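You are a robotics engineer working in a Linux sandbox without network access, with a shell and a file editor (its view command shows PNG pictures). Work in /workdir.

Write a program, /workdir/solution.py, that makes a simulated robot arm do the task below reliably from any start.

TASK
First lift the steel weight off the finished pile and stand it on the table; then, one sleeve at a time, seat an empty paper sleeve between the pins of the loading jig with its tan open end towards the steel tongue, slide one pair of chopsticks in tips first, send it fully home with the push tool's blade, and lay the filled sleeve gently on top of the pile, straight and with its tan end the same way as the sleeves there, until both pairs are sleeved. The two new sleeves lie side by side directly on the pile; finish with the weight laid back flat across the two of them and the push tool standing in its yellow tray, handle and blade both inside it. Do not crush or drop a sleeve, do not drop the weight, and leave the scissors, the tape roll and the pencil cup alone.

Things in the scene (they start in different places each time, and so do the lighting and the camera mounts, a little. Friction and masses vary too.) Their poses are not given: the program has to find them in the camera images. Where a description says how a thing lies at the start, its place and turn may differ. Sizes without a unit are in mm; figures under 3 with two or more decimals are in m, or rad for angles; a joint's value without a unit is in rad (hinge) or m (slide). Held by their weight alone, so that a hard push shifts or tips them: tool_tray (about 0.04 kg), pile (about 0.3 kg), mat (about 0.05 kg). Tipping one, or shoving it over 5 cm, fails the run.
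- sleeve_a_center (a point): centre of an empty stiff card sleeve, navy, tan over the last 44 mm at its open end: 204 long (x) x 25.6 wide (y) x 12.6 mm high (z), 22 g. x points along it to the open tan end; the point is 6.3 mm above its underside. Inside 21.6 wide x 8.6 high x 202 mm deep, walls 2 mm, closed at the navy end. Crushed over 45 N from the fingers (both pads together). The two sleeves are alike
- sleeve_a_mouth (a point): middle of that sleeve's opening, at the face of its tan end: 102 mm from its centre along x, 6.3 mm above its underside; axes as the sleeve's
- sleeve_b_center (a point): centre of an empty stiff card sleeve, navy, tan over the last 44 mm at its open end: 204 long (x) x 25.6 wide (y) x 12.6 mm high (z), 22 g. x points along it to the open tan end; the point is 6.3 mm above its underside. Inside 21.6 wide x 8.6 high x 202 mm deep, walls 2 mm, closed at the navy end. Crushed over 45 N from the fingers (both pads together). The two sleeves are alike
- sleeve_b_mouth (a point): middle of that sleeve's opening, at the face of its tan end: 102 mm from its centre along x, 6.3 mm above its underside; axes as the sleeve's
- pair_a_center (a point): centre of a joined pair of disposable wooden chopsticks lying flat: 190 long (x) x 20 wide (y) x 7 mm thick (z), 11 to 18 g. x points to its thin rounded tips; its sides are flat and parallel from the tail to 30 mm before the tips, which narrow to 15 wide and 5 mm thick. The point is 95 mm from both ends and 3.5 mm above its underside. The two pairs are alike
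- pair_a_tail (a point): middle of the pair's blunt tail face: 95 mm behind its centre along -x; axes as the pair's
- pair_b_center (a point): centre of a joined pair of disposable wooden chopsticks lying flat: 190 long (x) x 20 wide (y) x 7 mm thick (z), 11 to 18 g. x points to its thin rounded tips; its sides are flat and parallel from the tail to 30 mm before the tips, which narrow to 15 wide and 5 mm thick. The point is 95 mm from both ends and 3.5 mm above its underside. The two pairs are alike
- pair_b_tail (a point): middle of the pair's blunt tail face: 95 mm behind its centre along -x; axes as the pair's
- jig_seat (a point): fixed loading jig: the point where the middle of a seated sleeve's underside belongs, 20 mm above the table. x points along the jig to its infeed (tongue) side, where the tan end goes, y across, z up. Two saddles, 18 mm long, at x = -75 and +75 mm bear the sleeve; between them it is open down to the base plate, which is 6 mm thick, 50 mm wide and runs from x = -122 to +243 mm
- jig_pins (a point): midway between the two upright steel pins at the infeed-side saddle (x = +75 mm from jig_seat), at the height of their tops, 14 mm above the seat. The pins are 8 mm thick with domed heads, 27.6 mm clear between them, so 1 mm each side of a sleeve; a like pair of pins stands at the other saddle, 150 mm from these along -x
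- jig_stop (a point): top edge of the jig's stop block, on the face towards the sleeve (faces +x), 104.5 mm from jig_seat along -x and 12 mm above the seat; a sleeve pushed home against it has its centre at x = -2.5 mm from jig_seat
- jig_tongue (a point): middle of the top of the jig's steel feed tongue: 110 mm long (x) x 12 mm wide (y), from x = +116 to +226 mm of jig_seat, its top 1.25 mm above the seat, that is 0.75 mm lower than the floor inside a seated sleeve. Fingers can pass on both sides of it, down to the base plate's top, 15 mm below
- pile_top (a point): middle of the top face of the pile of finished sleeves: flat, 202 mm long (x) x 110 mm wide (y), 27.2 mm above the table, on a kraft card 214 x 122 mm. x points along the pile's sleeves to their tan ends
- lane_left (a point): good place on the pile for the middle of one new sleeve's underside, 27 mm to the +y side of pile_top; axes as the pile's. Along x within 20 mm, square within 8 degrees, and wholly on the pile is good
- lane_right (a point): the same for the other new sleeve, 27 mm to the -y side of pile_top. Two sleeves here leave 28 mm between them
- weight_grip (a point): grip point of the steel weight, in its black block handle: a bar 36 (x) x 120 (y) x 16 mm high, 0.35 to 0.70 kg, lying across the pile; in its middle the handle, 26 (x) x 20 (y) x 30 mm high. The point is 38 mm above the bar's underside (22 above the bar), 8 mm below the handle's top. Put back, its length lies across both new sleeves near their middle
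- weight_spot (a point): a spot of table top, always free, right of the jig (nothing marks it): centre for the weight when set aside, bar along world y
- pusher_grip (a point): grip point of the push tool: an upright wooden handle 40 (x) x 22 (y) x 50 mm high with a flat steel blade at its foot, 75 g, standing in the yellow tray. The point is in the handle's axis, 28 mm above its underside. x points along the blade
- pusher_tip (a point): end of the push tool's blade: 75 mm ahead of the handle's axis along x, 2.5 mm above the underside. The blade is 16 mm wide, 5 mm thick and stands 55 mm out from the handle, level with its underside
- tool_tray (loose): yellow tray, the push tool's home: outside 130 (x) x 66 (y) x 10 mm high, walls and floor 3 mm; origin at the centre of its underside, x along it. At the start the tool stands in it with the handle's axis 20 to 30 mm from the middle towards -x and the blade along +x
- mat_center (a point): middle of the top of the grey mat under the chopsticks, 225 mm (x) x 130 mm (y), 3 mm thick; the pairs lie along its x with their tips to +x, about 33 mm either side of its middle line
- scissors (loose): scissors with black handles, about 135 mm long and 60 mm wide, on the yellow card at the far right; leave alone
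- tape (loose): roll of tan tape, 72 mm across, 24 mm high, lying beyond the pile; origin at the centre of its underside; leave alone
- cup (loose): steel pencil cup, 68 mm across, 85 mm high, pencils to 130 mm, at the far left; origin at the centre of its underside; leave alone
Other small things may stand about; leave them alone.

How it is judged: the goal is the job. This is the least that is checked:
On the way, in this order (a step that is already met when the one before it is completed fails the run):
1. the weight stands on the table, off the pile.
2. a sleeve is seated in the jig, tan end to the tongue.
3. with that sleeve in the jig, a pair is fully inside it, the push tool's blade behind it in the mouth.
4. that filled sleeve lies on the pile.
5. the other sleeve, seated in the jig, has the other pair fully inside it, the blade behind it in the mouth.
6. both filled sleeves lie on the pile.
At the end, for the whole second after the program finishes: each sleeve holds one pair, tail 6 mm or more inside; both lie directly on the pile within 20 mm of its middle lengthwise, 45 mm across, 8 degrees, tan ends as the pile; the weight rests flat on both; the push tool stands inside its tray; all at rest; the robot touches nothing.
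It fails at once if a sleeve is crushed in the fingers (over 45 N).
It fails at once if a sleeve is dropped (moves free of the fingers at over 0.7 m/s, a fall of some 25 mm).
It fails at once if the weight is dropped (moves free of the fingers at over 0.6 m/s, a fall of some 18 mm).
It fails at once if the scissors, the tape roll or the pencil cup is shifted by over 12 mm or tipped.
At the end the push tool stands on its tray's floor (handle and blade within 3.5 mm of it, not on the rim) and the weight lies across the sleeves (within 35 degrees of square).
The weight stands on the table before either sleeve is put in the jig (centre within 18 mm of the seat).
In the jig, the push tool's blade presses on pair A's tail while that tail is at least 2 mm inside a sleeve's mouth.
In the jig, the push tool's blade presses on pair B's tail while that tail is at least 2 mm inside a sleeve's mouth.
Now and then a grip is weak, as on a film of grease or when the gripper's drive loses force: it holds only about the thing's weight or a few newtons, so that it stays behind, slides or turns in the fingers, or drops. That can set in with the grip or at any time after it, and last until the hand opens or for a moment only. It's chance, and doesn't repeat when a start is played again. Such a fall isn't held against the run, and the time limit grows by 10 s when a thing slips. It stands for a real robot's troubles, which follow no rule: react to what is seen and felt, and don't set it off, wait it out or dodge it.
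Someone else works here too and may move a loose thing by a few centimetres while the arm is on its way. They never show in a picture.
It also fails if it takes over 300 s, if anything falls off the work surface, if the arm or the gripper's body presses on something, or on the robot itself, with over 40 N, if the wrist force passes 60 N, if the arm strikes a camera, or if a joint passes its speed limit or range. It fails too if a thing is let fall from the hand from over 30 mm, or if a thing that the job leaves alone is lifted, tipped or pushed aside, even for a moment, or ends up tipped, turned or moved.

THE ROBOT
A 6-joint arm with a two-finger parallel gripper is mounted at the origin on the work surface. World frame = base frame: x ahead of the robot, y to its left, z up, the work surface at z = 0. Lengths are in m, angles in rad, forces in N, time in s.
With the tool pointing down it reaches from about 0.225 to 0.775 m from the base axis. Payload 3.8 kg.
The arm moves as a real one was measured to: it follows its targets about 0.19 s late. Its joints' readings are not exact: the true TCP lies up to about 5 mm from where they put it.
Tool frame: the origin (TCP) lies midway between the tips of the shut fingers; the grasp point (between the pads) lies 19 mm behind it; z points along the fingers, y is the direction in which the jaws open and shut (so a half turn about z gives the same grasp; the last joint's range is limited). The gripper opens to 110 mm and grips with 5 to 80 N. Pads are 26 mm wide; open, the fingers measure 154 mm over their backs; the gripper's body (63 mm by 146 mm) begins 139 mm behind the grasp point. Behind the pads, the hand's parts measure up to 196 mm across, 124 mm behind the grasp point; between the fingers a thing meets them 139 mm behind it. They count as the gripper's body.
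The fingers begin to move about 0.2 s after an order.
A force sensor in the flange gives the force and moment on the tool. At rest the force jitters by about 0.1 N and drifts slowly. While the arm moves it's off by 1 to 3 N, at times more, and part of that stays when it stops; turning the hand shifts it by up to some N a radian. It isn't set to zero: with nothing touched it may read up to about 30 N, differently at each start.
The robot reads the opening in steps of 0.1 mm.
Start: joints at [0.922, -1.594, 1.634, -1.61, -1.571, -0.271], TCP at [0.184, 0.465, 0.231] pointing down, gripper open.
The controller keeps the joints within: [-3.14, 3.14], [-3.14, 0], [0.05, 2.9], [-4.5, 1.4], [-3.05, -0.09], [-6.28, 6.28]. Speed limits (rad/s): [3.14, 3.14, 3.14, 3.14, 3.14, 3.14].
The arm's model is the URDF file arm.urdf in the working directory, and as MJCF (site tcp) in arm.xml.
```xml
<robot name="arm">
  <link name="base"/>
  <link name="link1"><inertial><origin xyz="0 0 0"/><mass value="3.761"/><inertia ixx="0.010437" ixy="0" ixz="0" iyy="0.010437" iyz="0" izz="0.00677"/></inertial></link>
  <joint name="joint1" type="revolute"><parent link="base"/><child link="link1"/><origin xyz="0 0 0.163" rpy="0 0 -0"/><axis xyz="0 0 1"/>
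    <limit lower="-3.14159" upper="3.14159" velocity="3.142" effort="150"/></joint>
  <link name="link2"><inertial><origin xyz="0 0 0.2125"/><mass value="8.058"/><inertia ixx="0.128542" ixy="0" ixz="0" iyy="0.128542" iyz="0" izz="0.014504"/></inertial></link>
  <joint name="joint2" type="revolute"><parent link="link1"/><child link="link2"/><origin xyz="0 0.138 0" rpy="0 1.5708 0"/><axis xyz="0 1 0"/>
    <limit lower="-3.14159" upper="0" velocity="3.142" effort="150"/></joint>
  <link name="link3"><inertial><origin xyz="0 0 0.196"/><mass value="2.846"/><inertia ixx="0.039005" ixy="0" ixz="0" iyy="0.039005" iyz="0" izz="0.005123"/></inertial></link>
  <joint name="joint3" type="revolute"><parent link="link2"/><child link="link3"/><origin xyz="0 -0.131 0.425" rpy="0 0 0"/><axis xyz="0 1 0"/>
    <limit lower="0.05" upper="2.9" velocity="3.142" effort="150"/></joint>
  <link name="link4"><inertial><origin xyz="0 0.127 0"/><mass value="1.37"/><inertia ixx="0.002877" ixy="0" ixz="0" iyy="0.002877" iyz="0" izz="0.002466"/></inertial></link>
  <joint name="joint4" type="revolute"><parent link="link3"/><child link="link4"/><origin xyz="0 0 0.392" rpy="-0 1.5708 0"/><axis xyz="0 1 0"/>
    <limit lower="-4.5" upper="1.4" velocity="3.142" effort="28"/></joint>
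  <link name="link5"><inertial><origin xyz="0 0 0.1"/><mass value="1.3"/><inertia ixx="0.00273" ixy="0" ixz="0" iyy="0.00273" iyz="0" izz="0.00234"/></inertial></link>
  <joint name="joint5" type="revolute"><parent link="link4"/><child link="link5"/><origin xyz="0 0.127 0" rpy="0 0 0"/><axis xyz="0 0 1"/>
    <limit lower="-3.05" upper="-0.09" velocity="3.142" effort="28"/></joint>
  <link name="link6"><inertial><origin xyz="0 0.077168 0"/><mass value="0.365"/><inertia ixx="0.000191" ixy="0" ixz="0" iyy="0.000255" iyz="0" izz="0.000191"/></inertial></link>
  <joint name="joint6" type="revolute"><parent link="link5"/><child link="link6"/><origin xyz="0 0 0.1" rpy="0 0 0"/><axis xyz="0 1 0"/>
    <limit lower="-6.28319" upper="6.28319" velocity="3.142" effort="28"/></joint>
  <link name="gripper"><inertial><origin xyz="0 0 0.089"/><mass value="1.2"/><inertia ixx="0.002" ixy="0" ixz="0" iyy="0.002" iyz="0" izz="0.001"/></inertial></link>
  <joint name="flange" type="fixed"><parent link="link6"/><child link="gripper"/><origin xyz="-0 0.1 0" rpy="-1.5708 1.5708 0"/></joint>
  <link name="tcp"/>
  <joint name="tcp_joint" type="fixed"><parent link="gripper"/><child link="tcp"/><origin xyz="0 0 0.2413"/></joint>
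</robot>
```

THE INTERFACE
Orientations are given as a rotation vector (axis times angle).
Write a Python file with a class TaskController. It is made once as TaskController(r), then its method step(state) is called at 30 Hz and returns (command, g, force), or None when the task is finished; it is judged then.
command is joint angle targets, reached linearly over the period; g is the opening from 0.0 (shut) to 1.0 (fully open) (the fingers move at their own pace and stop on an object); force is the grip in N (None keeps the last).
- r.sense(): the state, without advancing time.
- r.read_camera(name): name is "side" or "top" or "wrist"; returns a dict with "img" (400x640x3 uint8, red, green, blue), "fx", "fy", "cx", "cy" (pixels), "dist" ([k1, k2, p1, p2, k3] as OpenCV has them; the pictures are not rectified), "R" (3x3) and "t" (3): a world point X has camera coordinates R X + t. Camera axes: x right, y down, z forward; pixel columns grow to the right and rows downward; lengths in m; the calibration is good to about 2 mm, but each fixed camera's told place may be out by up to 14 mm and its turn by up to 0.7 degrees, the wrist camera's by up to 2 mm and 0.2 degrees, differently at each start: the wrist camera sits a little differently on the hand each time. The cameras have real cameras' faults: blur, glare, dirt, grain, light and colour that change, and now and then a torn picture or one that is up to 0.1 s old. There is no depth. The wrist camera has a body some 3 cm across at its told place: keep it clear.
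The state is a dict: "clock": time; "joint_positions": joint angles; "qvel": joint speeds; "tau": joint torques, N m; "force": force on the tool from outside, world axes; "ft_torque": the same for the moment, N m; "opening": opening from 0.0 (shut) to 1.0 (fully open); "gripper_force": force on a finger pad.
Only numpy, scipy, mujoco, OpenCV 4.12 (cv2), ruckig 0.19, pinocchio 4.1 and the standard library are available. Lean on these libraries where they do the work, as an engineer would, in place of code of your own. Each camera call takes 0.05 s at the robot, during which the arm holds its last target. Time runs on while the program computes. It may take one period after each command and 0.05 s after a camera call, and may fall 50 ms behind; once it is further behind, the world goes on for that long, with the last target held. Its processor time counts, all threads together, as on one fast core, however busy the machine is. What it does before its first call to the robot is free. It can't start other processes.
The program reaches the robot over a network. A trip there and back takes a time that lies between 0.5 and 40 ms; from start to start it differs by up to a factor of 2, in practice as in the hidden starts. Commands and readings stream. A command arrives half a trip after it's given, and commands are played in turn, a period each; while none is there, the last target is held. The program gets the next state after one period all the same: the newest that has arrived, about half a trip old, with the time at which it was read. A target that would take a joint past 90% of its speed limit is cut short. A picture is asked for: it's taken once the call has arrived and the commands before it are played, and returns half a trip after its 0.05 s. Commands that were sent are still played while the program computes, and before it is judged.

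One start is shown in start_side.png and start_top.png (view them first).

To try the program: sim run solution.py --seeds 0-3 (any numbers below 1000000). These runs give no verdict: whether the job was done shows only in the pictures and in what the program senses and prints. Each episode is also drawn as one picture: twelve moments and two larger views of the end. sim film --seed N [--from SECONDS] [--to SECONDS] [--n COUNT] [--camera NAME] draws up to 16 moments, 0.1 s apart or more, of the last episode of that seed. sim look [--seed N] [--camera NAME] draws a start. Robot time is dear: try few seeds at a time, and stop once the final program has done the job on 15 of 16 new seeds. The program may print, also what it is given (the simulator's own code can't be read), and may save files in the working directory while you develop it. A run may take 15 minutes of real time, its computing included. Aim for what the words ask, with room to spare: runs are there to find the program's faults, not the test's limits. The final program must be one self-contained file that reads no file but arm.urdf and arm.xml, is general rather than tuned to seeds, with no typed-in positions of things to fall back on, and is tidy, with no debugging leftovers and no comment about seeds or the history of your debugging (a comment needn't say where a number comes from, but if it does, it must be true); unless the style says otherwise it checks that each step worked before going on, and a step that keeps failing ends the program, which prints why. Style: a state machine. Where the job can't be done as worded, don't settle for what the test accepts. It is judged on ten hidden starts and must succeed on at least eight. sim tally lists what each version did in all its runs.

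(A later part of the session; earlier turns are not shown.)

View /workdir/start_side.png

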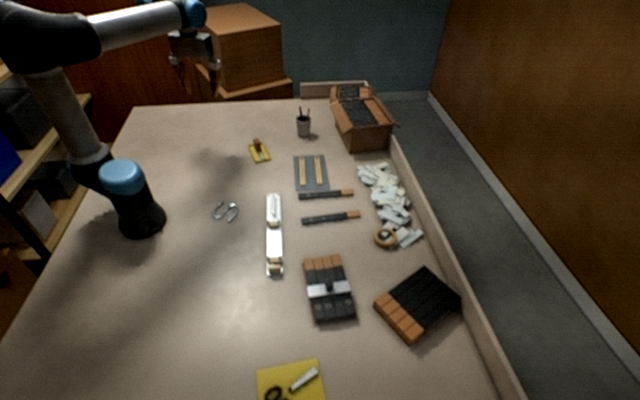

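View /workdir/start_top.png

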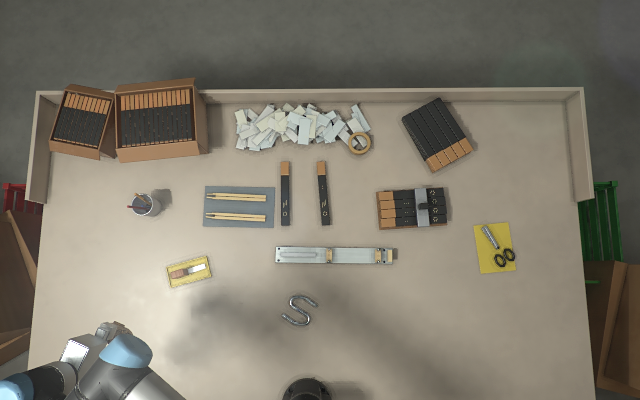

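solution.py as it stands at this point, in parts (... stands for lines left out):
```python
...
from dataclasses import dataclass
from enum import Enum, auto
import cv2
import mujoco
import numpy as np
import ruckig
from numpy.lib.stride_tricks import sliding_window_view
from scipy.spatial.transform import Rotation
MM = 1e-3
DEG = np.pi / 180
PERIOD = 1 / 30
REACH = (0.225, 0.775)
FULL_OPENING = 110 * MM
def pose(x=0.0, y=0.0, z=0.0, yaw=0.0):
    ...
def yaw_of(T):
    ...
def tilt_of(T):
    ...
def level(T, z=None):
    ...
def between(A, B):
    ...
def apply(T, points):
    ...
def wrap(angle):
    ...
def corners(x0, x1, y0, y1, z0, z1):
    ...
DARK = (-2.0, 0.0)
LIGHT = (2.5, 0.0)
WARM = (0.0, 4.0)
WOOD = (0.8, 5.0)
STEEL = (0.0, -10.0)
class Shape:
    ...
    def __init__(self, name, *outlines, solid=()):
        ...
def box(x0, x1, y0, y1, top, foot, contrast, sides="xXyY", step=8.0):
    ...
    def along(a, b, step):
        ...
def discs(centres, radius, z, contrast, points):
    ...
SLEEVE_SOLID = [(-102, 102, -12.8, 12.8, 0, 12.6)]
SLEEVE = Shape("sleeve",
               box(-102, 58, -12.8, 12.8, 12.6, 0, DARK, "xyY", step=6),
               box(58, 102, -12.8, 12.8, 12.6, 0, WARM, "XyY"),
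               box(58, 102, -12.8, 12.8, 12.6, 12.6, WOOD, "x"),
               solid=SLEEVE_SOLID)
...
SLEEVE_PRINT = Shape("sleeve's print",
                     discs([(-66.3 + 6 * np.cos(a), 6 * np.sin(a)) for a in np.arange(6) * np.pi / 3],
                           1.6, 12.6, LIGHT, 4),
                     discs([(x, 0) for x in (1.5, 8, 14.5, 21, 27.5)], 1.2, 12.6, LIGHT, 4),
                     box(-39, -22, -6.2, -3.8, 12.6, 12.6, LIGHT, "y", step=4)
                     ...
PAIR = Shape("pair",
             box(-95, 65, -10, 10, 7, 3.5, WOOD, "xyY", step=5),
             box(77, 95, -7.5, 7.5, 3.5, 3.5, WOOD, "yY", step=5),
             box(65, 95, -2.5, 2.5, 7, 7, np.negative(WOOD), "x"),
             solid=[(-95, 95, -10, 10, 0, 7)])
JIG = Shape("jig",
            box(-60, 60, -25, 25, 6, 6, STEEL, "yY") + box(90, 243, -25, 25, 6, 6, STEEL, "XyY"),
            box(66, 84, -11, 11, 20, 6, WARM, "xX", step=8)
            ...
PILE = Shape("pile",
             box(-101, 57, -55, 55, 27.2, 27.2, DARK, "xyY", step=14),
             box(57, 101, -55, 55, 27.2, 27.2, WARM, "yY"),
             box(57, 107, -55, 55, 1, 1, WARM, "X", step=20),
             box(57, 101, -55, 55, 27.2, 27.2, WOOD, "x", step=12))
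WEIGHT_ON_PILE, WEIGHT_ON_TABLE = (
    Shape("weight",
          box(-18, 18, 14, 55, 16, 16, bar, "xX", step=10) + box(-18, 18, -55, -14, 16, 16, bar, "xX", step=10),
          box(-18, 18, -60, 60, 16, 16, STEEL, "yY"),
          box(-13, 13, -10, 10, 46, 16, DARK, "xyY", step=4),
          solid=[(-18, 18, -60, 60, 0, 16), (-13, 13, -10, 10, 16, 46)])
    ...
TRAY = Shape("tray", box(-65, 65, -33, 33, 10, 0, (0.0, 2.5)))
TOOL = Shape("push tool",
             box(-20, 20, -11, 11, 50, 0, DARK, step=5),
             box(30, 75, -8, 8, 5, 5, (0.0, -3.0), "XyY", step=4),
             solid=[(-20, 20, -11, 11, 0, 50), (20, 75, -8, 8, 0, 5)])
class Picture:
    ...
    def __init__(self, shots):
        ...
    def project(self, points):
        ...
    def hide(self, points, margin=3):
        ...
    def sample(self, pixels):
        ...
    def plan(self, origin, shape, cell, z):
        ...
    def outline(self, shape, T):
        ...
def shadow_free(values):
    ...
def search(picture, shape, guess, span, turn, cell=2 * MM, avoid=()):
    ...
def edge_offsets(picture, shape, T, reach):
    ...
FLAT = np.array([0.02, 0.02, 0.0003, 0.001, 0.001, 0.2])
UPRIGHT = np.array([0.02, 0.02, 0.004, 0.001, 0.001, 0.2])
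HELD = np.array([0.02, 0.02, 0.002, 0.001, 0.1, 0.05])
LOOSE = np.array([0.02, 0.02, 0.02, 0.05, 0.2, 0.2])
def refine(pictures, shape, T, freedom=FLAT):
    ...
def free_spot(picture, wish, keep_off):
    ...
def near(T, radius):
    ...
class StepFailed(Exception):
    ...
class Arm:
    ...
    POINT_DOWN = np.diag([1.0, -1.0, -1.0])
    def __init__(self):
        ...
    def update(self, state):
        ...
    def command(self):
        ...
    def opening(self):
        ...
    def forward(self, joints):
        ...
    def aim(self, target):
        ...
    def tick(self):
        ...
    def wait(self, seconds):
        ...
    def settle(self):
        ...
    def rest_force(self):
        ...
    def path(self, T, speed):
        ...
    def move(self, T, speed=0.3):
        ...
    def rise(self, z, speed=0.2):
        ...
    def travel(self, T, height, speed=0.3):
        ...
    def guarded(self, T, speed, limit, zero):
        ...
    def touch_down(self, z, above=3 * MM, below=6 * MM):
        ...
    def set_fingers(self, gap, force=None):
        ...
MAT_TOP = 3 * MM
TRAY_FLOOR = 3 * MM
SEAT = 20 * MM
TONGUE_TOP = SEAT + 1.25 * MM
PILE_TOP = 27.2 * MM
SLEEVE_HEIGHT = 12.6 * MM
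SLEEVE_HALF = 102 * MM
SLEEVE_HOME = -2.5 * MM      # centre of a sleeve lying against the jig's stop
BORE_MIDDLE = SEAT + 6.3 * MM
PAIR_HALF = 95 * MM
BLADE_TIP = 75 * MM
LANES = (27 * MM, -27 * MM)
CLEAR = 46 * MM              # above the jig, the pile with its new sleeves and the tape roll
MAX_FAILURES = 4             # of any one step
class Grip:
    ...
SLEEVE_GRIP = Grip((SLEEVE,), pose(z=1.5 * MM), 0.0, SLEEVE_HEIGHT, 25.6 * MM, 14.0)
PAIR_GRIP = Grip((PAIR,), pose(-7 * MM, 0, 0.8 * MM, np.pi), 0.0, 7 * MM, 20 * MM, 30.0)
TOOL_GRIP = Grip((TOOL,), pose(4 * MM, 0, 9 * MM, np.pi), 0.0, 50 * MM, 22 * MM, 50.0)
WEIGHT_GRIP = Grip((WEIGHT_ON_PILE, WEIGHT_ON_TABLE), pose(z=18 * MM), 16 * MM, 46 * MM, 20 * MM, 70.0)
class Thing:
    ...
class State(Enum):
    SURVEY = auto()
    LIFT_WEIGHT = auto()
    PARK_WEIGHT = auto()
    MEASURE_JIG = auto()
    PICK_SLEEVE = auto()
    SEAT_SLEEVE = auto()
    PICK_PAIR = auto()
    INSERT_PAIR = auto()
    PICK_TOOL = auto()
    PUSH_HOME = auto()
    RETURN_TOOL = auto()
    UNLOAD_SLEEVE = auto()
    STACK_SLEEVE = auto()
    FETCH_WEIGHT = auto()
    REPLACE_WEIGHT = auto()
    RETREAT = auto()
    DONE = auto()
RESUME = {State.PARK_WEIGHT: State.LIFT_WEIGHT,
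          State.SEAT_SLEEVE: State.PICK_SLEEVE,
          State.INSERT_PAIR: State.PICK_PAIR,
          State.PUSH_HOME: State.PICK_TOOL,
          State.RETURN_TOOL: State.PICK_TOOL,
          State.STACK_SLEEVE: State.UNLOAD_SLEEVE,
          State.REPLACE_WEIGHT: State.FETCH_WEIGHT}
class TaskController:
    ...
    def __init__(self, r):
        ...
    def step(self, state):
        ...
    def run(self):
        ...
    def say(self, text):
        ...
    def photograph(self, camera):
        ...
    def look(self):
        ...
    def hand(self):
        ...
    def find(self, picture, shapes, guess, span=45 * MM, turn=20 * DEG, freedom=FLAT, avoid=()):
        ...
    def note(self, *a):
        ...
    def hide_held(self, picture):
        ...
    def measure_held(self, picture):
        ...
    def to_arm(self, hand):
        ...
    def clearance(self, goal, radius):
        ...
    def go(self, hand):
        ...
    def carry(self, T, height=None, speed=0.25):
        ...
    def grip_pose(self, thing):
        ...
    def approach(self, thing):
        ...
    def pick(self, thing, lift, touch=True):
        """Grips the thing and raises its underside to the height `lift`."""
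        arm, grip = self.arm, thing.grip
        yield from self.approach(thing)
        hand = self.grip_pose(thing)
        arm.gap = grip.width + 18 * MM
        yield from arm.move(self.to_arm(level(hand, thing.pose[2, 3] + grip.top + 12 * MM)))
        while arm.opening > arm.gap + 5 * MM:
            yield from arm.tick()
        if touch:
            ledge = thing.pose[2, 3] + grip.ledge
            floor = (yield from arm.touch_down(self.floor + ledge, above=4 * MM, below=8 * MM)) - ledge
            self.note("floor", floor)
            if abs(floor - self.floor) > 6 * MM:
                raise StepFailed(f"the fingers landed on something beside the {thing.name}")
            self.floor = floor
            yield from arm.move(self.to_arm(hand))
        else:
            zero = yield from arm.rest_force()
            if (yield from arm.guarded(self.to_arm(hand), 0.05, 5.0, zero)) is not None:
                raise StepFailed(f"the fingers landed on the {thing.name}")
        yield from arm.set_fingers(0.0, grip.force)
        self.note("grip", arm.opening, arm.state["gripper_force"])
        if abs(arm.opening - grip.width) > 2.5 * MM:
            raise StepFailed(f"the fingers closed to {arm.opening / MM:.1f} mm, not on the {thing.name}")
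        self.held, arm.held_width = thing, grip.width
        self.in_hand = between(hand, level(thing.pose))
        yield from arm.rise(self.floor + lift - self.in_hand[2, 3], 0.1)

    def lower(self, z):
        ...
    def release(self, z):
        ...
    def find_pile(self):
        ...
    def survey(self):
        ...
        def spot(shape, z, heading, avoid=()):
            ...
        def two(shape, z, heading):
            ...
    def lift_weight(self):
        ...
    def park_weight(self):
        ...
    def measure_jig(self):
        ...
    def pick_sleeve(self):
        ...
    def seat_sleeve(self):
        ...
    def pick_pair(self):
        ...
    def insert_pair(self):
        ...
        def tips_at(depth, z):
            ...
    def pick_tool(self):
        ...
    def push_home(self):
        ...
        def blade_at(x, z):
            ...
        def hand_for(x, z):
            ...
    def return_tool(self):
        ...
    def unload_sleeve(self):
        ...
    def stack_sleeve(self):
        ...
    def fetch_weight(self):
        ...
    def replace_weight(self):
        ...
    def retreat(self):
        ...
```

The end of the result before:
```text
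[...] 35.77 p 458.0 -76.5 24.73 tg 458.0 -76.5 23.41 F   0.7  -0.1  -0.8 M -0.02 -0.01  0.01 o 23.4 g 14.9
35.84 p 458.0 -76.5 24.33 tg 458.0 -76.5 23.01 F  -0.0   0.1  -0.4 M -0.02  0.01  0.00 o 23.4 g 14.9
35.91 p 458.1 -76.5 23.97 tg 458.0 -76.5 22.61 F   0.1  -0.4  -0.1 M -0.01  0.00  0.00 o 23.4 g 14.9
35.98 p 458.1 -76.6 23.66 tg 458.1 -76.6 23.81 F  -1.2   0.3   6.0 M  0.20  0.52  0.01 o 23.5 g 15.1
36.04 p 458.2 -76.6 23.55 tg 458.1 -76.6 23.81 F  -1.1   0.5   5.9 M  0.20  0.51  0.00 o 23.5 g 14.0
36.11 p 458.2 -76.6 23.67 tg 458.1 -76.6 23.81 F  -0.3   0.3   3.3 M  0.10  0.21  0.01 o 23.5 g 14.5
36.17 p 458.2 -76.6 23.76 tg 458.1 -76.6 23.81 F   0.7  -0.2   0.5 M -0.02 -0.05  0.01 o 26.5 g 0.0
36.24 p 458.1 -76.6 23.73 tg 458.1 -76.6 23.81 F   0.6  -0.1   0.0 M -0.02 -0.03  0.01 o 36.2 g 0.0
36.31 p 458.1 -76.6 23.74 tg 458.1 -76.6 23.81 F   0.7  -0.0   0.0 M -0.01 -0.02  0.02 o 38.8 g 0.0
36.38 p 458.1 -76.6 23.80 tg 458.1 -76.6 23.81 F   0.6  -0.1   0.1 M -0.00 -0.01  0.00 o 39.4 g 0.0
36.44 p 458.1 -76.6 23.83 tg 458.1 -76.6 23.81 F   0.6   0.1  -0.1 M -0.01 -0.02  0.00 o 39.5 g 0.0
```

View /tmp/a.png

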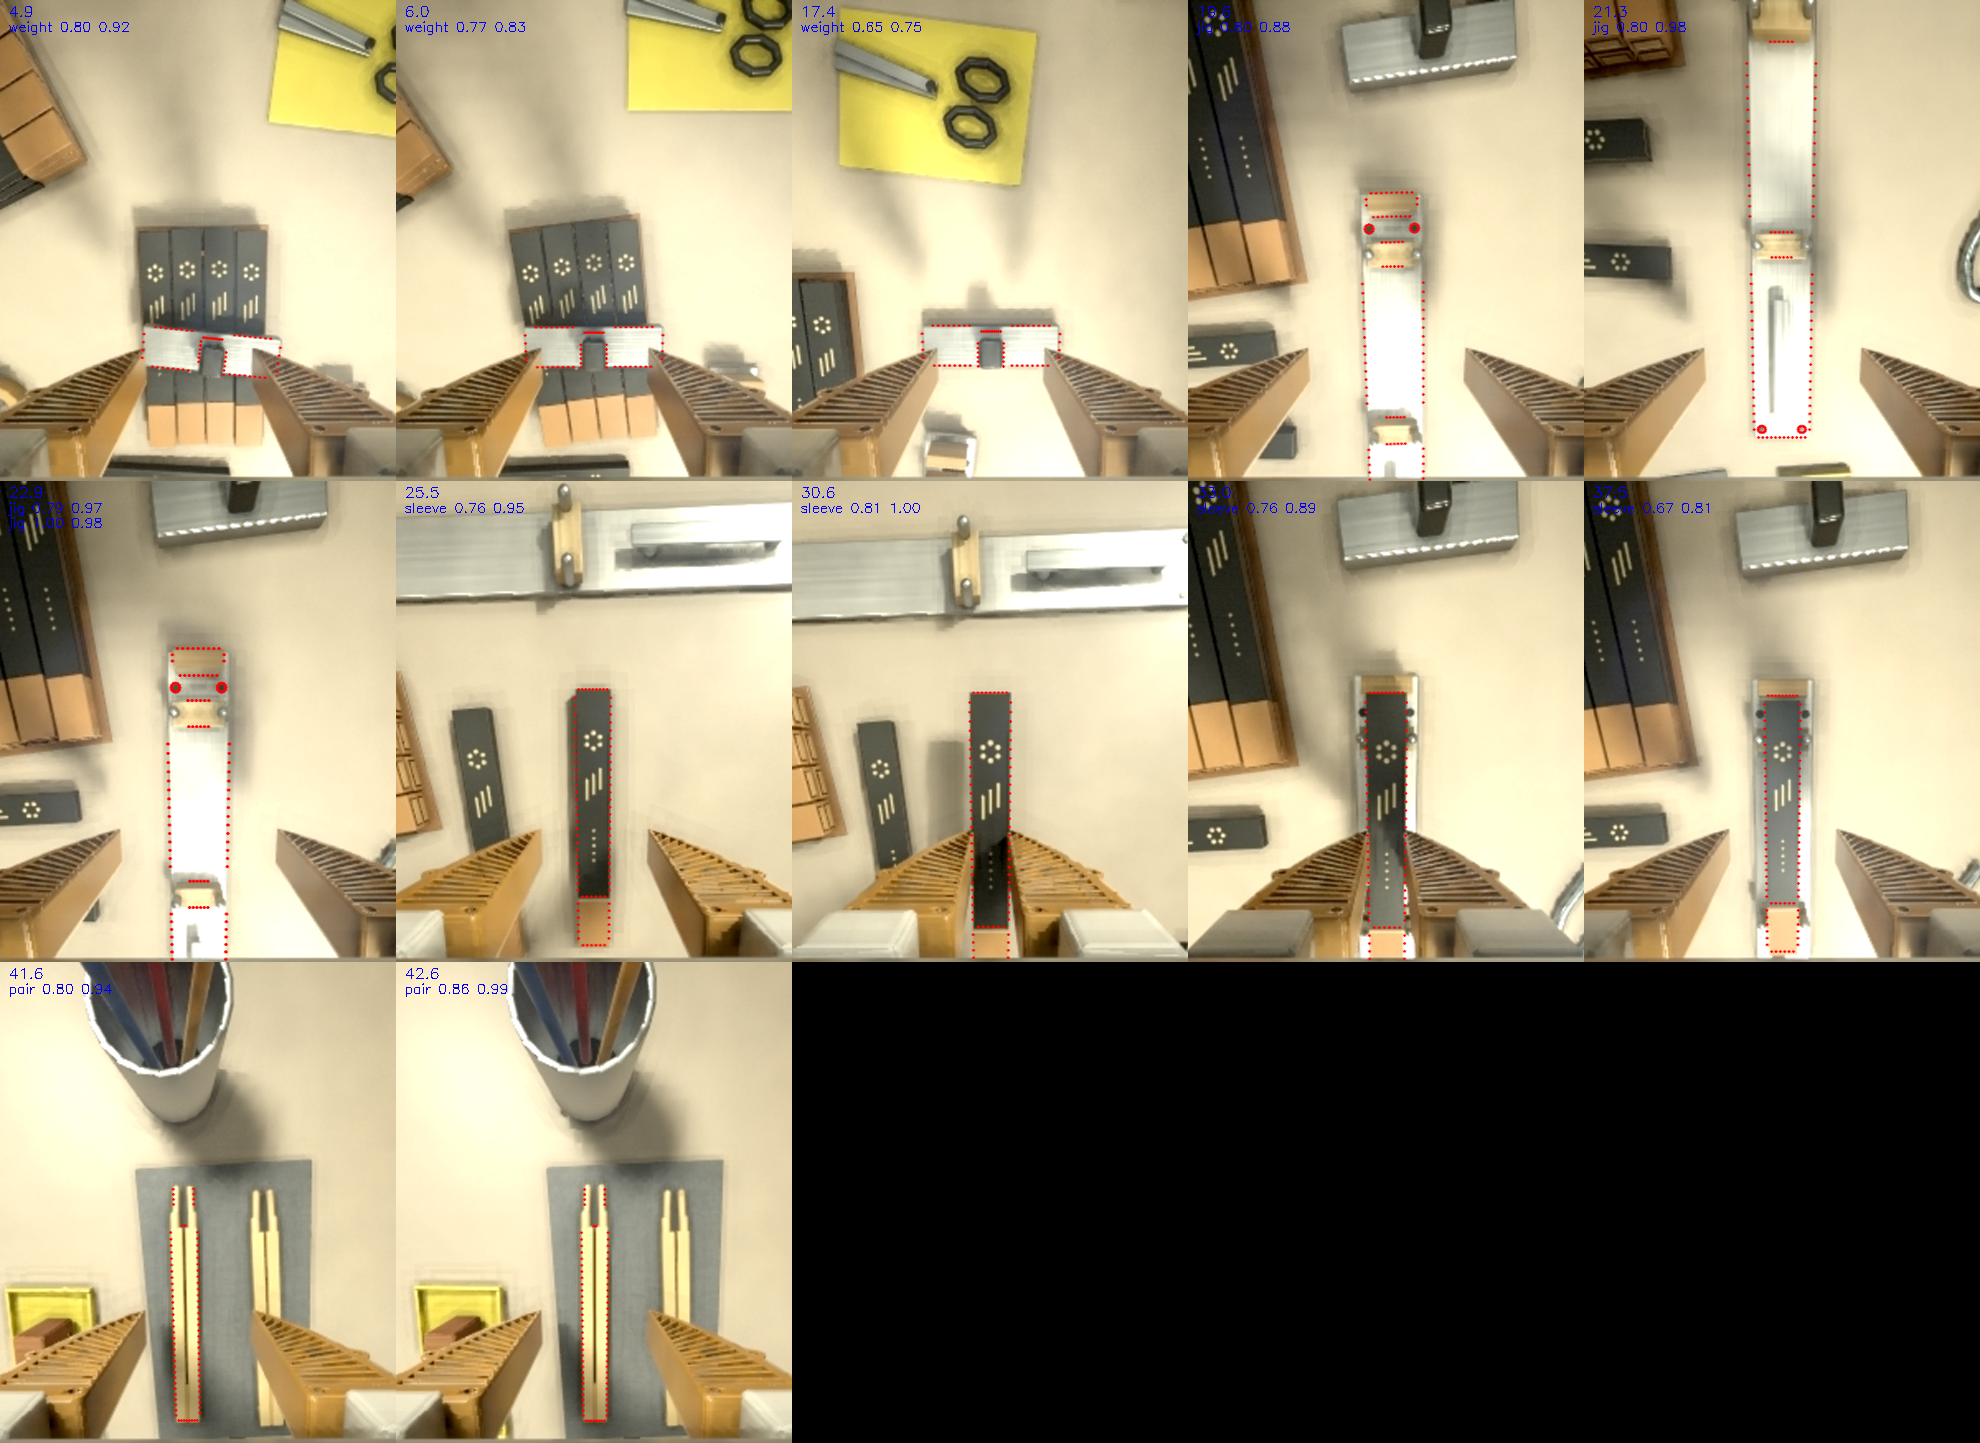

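```bash
cd /workdir; sed -i 's/if abs(arm.opening - grip.width) > 2.5 \* MM:/if abs(arm.opening + PAD_SQUEEZE - grip.width) > 2 * MM:/; s/self.held, arm.held_width = thing, grip.width/self.held, arm.held_width = thing, arm.opening/; s/^MAX_FAILURES.*/PAD_SQUEEZE = 2.4 * MM       # the opening reads this much less than the width gripped\n&/' solution.py; time sim run dev/wrap.py --seeds 0; f=$(ls -t data/r_*|head -1); python3 dev/show.py $f txt 45 300;  python3 dev/show.py $f pics 45 110 1.65
```

View /tmp/a.png

```text
seed 0: ran (48.68 s, 1.17 s of it while the program computed)
  peaks (forces smoothed over 0.04 s; joint_speed as a share of its limit): {'wrist_N': 7.12, 'joint_speed': 0.68}
  printed:
    log data/r_40978_23800.pkl
      47.2 s  PICK_PAIR failed: the pair has turned in the fingers
seed 0 drawn, picture: /workdir/pics/film_7_0.png
1 run
  45.6    floor 0.0035
  46.2    grip 0.0173 29.9997
  47.2    see pair [556.0 315.9 25.8 | 90.77 p6.57] 0.63 0.97
  47.2    held [-8.8 0.8 0.1 | -179.81 p6.57] 0.1148
  47.2 PICK_PAIR failed: the pair has turned in the fingers

real	0m43.906s
user	0m0.028s
sys	0m0.003s
```

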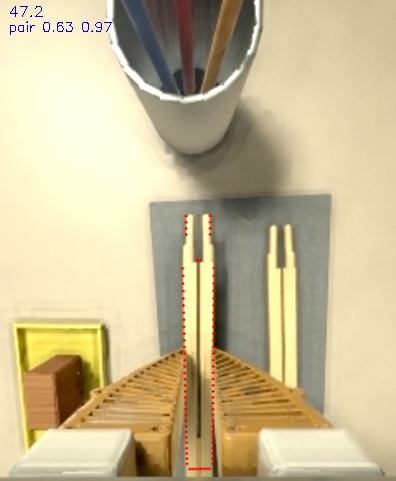

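```bash
cd /workdir; sed -i 's/^HELD = .*/HELD = np.array([0.02, 0.02, 0.001, 0.001, 0.001, 0.05])/' solution.py; time sim run dev/wrap.py --seeds 0; f=$(ls -t data/r_*|head -1); python3 dev/show.py $f txt 45 300;  python3 dev/show.py $f pics 45 125 1.65
```

View /tmp/a.png

```text
seed 0: ran (47.7 s, 1.12 s of it while the program computed)
  peaks (forces smoothed over 0.04 s; joint_speed as a share of its limit): {'wrist_N': 7.13, 'joint_speed': 0.68}
  printed:
    log data/r_40978_23871.pkl
      46.4 s  PICK_PAIR failed: the fingers closed to 14.9 mm, not on the pair
seed 0 drawn, picture: /workdir/pics/film_8_0.png
1 run
  45.8    floor 0.0034
  46.4    grip 0.0149 29.9996
  46.4 PICK_PAIR failed: the fingers closed to 14.9 mm, not on the pair

real	0m38.503s
user	0m0.021s
sys	0m0.007s
Traceback (most recent call last):
  File "/workdir/dev/show.py", line 30, in <module>
    while len(I)%w: I.append(I[0]*0)
          ~~~~~~^~
ZeroDivisionError: integer modulo by zero
```

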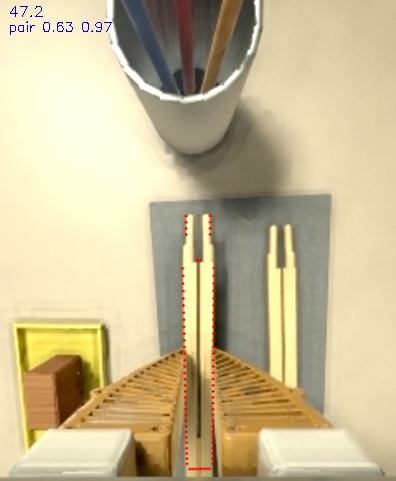

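```bash
cd /workdir; for f in $(ls -t data/r_*|head -2); do python3 dev/show.py $f rows 45.3 47.3 1; echo; done; sim film --seed 0 --from 45.6 --to 46.6 --n 6 --camera wrist
```

```text
45.33 p 555.2 307.0 8.97 tg 555.2 306.9 7.64 F   0.0   0.0   0.0 M  0.00  0.00  0.00 o 38.0 g 0.0
45.36 p 555.2 306.9 8.75 tg 555.2 306.9 7.44 F  -0.1  -0.2   0.2 M -0.01  0.00 -0.01 o 38.0 g 0.0
45.39 p 555.2 307.0 8.58 tg 555.2 306.9 7.24 F  -0.2  -0.2   0.2 M -0.01  0.00  0.00 o 38.0 g 0.0
45.42 p 555.2 306.9 8.34 tg 555.2 306.9 7.04 F  -0.2  -0.3   0.1 M -0.01  0.00 -0.00 o 38.0 g 0.0
45.46 p 555.2 307.0 8.17 tg 555.2 306.9 6.84 F  -0.2  -0.3  -0.0 M -0.01  0.01 -0.01 o 38.0 g 0.0
45.49 p 555.2 306.9 7.98 tg 555.2 306.9 6.64 F  -0.1  -0.7   0.1 M -0.02  0.01 -0.00 o 38.0 g 0.0
45.52 p 555.2 307.0 7.76 tg 555.2 306.9 6.44 F   0.1  -0.4   0.0 M -0.00 -0.00 -0.01 o 38.0 g 0.0
45.56 p 555.2 307.0 7.56 tg 555.2 306.9 6.24 F  -0.2  -0.7   0.2 M -0.01 -0.00 -0.00 o 38.0 g 0.0
45.59 p 555.2 306.9 7.37 tg 555.2 306.9 6.04 F   0.0  -0.3   0.2 M -0.01 -0.01 -0.01 o 38.0 g 0.0
45.62 p 555.2 307.0 7.18 tg 555.2 306.9 5.84 F   0.0  -0.4   0.2 M -0.01  0.01 -0.00 o 38.0 g 0.0
45.66 p 555.2 307.0 6.95 tg 555.2 306.9 5.64 F  -0.2  -0.1   0.1 M  0.00  0.00 -0.01 o 38.0 g 0.0
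45.69 p 555.2 306.9 6.74 tg 555.2 306.9 5.44 F  -0.4  -0.2   0.5 M  0.00  0.01 -0.01 o 38.0 g 0.1
45.73 p 555.3 307.0 6.62 tg 555.2 306.9 5.24 F  -0.2  -0.1   1.2 M -0.02  0.01 -0.00 o 38.0 g 0.4
45.76 p 555.3 306.9 6.45 tg 555.3 306.9 6.50 F  -0.5   0.1   1.8 M -0.02  0.06  0.01 o 38.0 g 0.7
45.79 p 555.3 307.0 6.31 tg 555.3 306.9 6.77 F  -0.5  -0.2   2.7 M -0.04  0.11 -0.00 o 38.0 g 1.1
45.83 p 555.4 307.0 6.16 tg 555.2 306.9 7.11 F  -0.5  -0.2   3.1 M -0.04  0.15 -0.00 o 38.0 g 1.4
45.86 p 555.3 307.0 6.15 tg 555.2 306.9 7.24 F  -0.5   0.0   2.9 M -0.06  0.15 -0.00 o 38.0 g 1.4
45.89 p 555.3 307.0 6.19 tg 555.2 306.9 7.25 F  -0.6  -0.3   2.5 M -0.04  0.14 -0.00 o 38.0 g 1.2
45.92 p 555.3 307.0 6.39 tg 555.2 306.9 7.25 F  -0.6   0.0   1.8 M -0.04  0.13 -0.00 o 38.0 g 0.8
45.96 p 555.3 307.0 6.54 tg 555.2 306.9 7.25 F  -0.1  -0.0   0.7 M -0.03  0.12  0.01 o 38.0 g 0.5
45.99 p 555.3 307.0 6.70 tg 555.2 306.9 7.25 F  -0.3   0.0   0.3 M -0.01  0.05 -0.01 o 38.0 g 0.2
46.02 p 555.3 307.0 6.83 tg 555.2 306.9 7.25 F  -0.2   0.0   0.1 M -0.02  0.04  0.01 o 38.0 g 0.1
46.06 p 555.2 307.0 6.93 tg 555.2 306.9 7.25 F   0.0  -0.0   0.2 M  0.00 -0.00 -0.02 o 38.0 g 0.0
46.09 p 555.3 307.0 7.01 tg 555.2 306.9 7.25 F  -0.0  -0.1   0.3 M  0.00 -0.01  0.01 o 38.0 g 0.0
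46.12 p 555.3 307.0 7.11 tg 555.2 306.9 7.25 F  -0.2  -0.1   0.3 M  0.00 -0.00  0.01 o 38.0 g 0.0
46.16 p 555.2 306.9 7.10 tg 555.2 306.9 7.25 F  -0.0   0.0  -0.0 M -0.01  0.01 -0.00 o 35.0 g 0.0
46.19 p 555.2 306.9 7.13 tg 555.2 306.9 7.25 F  -0.1  -0.2   0.1 M -0.00  0.00  0.01 o 26.5 g 0.0
46.23 p 555.2 307.0 7.18 tg 555.2 306.9 7.25 F  -0.0  -0.2   0.2 M  0.01 -0.02 -0.01 o 15.9 g 32.6
46.26 p 555.2 307.0 7.20 tg 555.2 306.9 7.25 F   0.0  -0.2   0.1 M  0.00  0.00 -0.00 o 15.0 g 30.0
46.29 p 555.2 306.9 7.19 tg 555.2 306.9 7.25 F   0.0  -0.1  -0.1 M -0.01 -0.00  0.00 o 14.9 g 30.0
46.33 p 555.2 307.0 7.24 tg 555.2 306.9 7.25 F  -0.0  -0.1   0.0 M  0.00  0.00 -0.01 o 14.9 g 30.0
46.36 p 555.2 307.0 7.19 tg 555.2 306.9 7.25 F  -0.1   0.0  -0.1 M -0.01  0.01  0.00 o 14.9 g 30.0
46.39 p 555.2 306.9 7.23 tg 555.2 306.9 7.25 F  -0.2  -0.1   0.1 M  0.00  0.00 -0.00 o 14.9 g 30.0

45.30 p 555.3 307.1 8.39 tg 555.3 307.1 7.08 F   0.0   0.0   0.0 M  0.00  0.00  0.00 o 38.0 g 0.0
45.33 p 555.3 307.1 8.20 tg 555.3 307.1 6.88 F   0.4   0.0   0.1 M -0.01 -0.01  0.01 o 38.0 g 0.0
45.37 p 555.3 307.1 8.02 tg 555.3 307.1 6.68 F   0.3  -0.2  -0.0 M -0.01  0.01  0.00 o 38.0 g 0.0
45.40 p 555.3 307.1 7.84 tg 555.3 307.1 6.48 F   0.1  -0.2   0.6 M -0.01  0.00  0.01 o 38.0 g 0.0
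45.43 p 555.3 307.1 7.58 tg 555.3 307.1 6.28 F   0.0  -0.6   0.1 M -0.02 -0.01 -0.00 o 38.0 g 0.0
45.47 p 555.3 307.1 7.43 tg 555.3 307.1 6.08 F   0.1  -0.5   0.2 M -0.02 -0.00  0.01 o 38.0 g 0.0
45.50 p 555.3 307.1 7.22 tg 555.3 307.1 5.88 F  -0.0  -0.6   0.3 M -0.01  0.00  0.00 o 38.0 g 0.0
45.53 p 555.3 307.1 7.01 tg 555.3 307.1 5.68 F   0.2  -0.3   0.2 M -0.01 -0.00 -0.00 o 38.0 g 0.0
45.57 p 555.3 307.1 6.81 tg 555.3 307.1 5.48 F  -0.0  -0.5   0.8 M -0.02  0.01  0.02 o 38.0 g 0.2
45.60 p 555.3 307.1 6.65 tg 555.3 307.1 5.28 F   0.2  -0.1   1.2 M -0.03  0.03  0.00 o 38.0 g 0.5
45.63 p 555.3 307.1 6.49 tg 555.3 307.1 6.54 F  -0.0  -0.1   2.5 M -0.05  0.12  0.01 o 38.0 g 1.1
45.67 p 555.4 307.1 6.34 tg 555.3 307.1 6.81 F  -0.9  -0.3   3.4 M -0.10  0.23  0.00 o 38.0 g 1.6
45.70 p 555.4 307.1 6.24 tg 555.3 307.1 7.15 F  -0.9  -0.5   4.7 M -0.12  0.32  0.01 o 38.0 g 2.1
45.73 p 555.4 307.2 6.25 tg 555.3 307.1 7.29 F  -0.8  -0.2   4.6 M -0.11  0.32 -0.00 o 38.0 g 2.0
45.77 p 555.4 307.1 6.33 tg 555.3 307.1 7.29 F  -0.8  -0.1   3.5 M -0.11  0.27 -0.00 o 38.0 g 1.5
45.80 p 555.4 307.1 6.46 tg 555.3 307.1 7.29 F  -0.5  -0.5   2.8 M -0.08  0.21  0.01 o 38.0 g 1.0
45.83 p 555.3 307.1 6.63 tg 555.3 307.1 7.29 F   0.0  -0.2   1.5 M -0.05  0.12  0.00 o 38.0 g 0.5
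45.87 p 555.3 307.1 6.77 tg 555.3 307.1 7.29 F   0.2   0.0   0.8 M -0.01  0.05  0.00 o 38.0 g 0.2
45.90 p 555.3 307.1 6.88 tg 555.3 307.1 7.29 F   0.3   0.1   0.5 M -0.01  0.02  0.01 o 38.0 g 0.1
45.93 p 555.3 307.1 6.98 tg 555.3 307.1 7.29 F   0.2   0.5   0.4 M  0.01 -0.01  0.01 o 38.0 g 0.0
45.97 p 555.3 307.1 7.06 tg 555.3 307.1 7.29 F   0.4   0.1   0.3 M  0.01 -0.01  0.02 o 38.0 g 0.0
46.00 p 555.3 307.1 7.14 tg 555.3 307.1 7.29 F   0.3   0.2   0.2 M  0.01 -0.01  0.01 o 38.0 g 0.0
46.03 p 555.3 307.1 7.15 tg 555.3 307.1 7.29 F   0.2   0.1   0.1 M  0.01 -0.01  0.00 o 35.0 g 0.0
46.07 p 555.3 307.1 7.22 tg 555.3 307.1 7.29 F   0.2   0.3   0.1 M  0.00 -0.00  0.01 o 26.5 g 0.0
46.10 p 555.3 307.1 7.25 tg 555.3 307.1 7.29 F   0.2   0.1   0.4 M -0.00 -0.04 -0.00 o 17.3 g 30.3
46.13 p 555.3 307.1 7.23 tg 555.3 307.1 7.29 F   0.2   0.2   0.3 M  0.01 -0.01  0.01 o 17.3 g 30.0
46.17 p 555.3 307.1 7.25 tg 555.3 307.1 7.29 F   0.3   0.2   0.3 M -0.00 -0.00  0.01 o 17.3 g 30.0
46.20 p 555.3 307.1 7.26 tg 555.3 307.1 7.29 F   0.3   0.0   0.2 M -0.00 -0.01  0.01 o 17.3 g 30.0
46.23 p 555.3 307.1 7.23 tg 555.3 307.1 7.34 F   0.2   0.2   0.3 M -0.00 -0.01  0.01 o 17.3 g 30.0
46.27 p 555.3 307.1 7.25 tg 555.3 307.1 7.68 F   0.3   0.0   0.3 M  0.00 -0.01  0.01 o 17.3 g 30.0
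46.30 p 555.3 307.1 7.30 tg 555.3 307.1 8.62 F   0.3   0.2   0.1 M -0.00 -0.01 -0.00 o 17.3 g 30.0
46.33 p 555.2 307.1 7.24 tg 555.3 307.1 10.42 F   0.1   0.1   0.3 M  0.00 -0.00  0.01 o 17.3 g 30.0
46.37 p 555.2 307.1 7.31 tg 555.3 307.1 13.01 F   0.3   0.2  -0.1 M -0.00 -0.00  0.00 o 17.3 g 30.0
46.40 p 555.2 307.1 7.48 tg 555.3 307.1 16.09 F   0.2   0.3  -0.3 M -0.02  0.01  0.01 o 17.3 g 30.0
46.43 p 555.2 307.1 7.88 tg 555.3 307.1 19.37 F   0.3   0.6  -1.0 M  0.01  0.02 -0.00 o 17.3 g 30.0
46.47 p 555.1 307.1 8.61 tg 555.3 307.1 22.55 F   1.2   0.6  -1.5 M -0.01 -0.00  0.01 o 17.3 g 30.0
46.50 p 555.1 307.1 9.76 tg 555.3 307.1 25.34 F   0.2   0.3  -1.6 M -0.00  0.01  0.01 o 17.3 g 30.0
46.53 p 555.1 307.0 11.46 tg 555.3 307.1 27.44 F   0.6  -0.2  -0.7 M -0.01 -0.01 -0.00 o 17.3 g 30.0
46.57 p 555.1 307.0 13.51 tg 555.3 307.1 28.65 F   0.8   0.6  -0.0 M  0.01 -0.02  0.01 o 17.3 g 30.0
46.60 p 555.2 307.1 15.80 tg 555.3 307.1 29.17 F   1.0  -0.9   0.6 M -0.01 -0.00  0.01 o 17.3 g 30.0
46.63 p 555.2 307.1 18.23 tg 555.3 307.1 29.29 F   1.0   0.0   0.0 M  0.01 -0.00  0.00 o 17.3 g 30.0
46.67 p 555.3 307.1 20.59 tg 555.3 307.1 29.29 F  -0.2   0.7   0.3 M -0.00 -0.01  0.01 o 17.3 g 30.0
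46.70 p 555.4 307.1 22.68 tg 555.3 307.1 29.29 F  -0.2   0.7   0.3 M  0.01 -0.01  0.01 o 17.3 g 30.0
46.73 p 555.4 307.1 24.41 tg 555.3 307.1 29.29 F  -0.9   0.5   0.9 M  0.00  0.00 -0.00 o 17.3 g 30.0
46.77 p 555.4 307.1 25.75 tg 555.3 307.1 29.29 F  -0.0   0.3   1.2 M -0.00 -0.02  0.00 o 17.3 g 30.0
46.80 p 555.4 307.1 26.70 tg 555.3 307.1 29.29 F   0.2   0.2   0.9 M  0.00 -0.02  0.01 o 17.3 g 30.0
46.83 p 555.4 307.2 27.48 tg 555.3 307.1 29.29 F   0.2   0.0   0.5 M  0.00 -0.02 -0.00 o 17.3 g 30.0
46.87 p 555.4 307.1 28.02 tg 555.3 307.1 29.29 F   0.7   0.7   0.0 M  0.00 -0.01 -0.00 o 17.3 g 30.0
46.90 p 555.4 307.1 28.37 tg 555.3 307.1 29.29 F   0.5   0.2   0.2 M  0.00  0.00  0.01 o 17.3 g 30.0
46.93 p 555.3 307.1 28.63 tg 555.3 307.1 29.29 F   0.5   0.5   0.2 M  0.00 -0.01  0.00 o 17.3 g 30.0
46.97 p 555.3 307.1 28.78 tg 555.3 307.1 29.29 F   0.2   0.4  -0.1 M  0.00  0.00  0.01 o 17.3 g 30.0
47.00 p 555.3 307.1 28.98 tg 555.3 307.1 29.29 F   0.3   0.3  -0.1 M  0.00  0.01  0.01 o 17.3 g 30.0
47.03 p 555.3 307.1 29.06 tg 555.3 307.1 29.29 F   0.3   0.3  -0.1 M  0.02 -0.00  0.01 o 17.3 g 30.0
47.07 p 555.3 307.1 29.13 tg 555.3 307.1 29.29 F   0.1   0.2  -0.2 M  0.01  0.00  0.02 o 17.3 g 30.0
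47.10 p 555.3 307.1 29.18 tg 555.3 307.1 29.29 F   0.3   0.4   0.1 M  0.01 -0.00  0.01 o 17.3 g 30.0
47.13 p 555.3 307.1 29.18 tg 555.3 307.1 29.29 F   0.4   0.4  -0.1 M  0.01  0.00  0.01 o 17.3 g 30.0
47.17 p 555.3 307.1 29.24 tg 555.3 307.1 29.29 F   0.3   0.3  -0.0 M  0.01 -0.01  0.02 o 17.3 g 30.0
47.20 p 555.3 307.1 29.24 tg 555.3 307.1 29.29 F   0.2   0.3  -0.1 M  0.01  0.00  0.01 o 17.3 g 30.0

picture: /workdir/pics/part_0_0.png
```

View /workdir/pics/part_0_0.png

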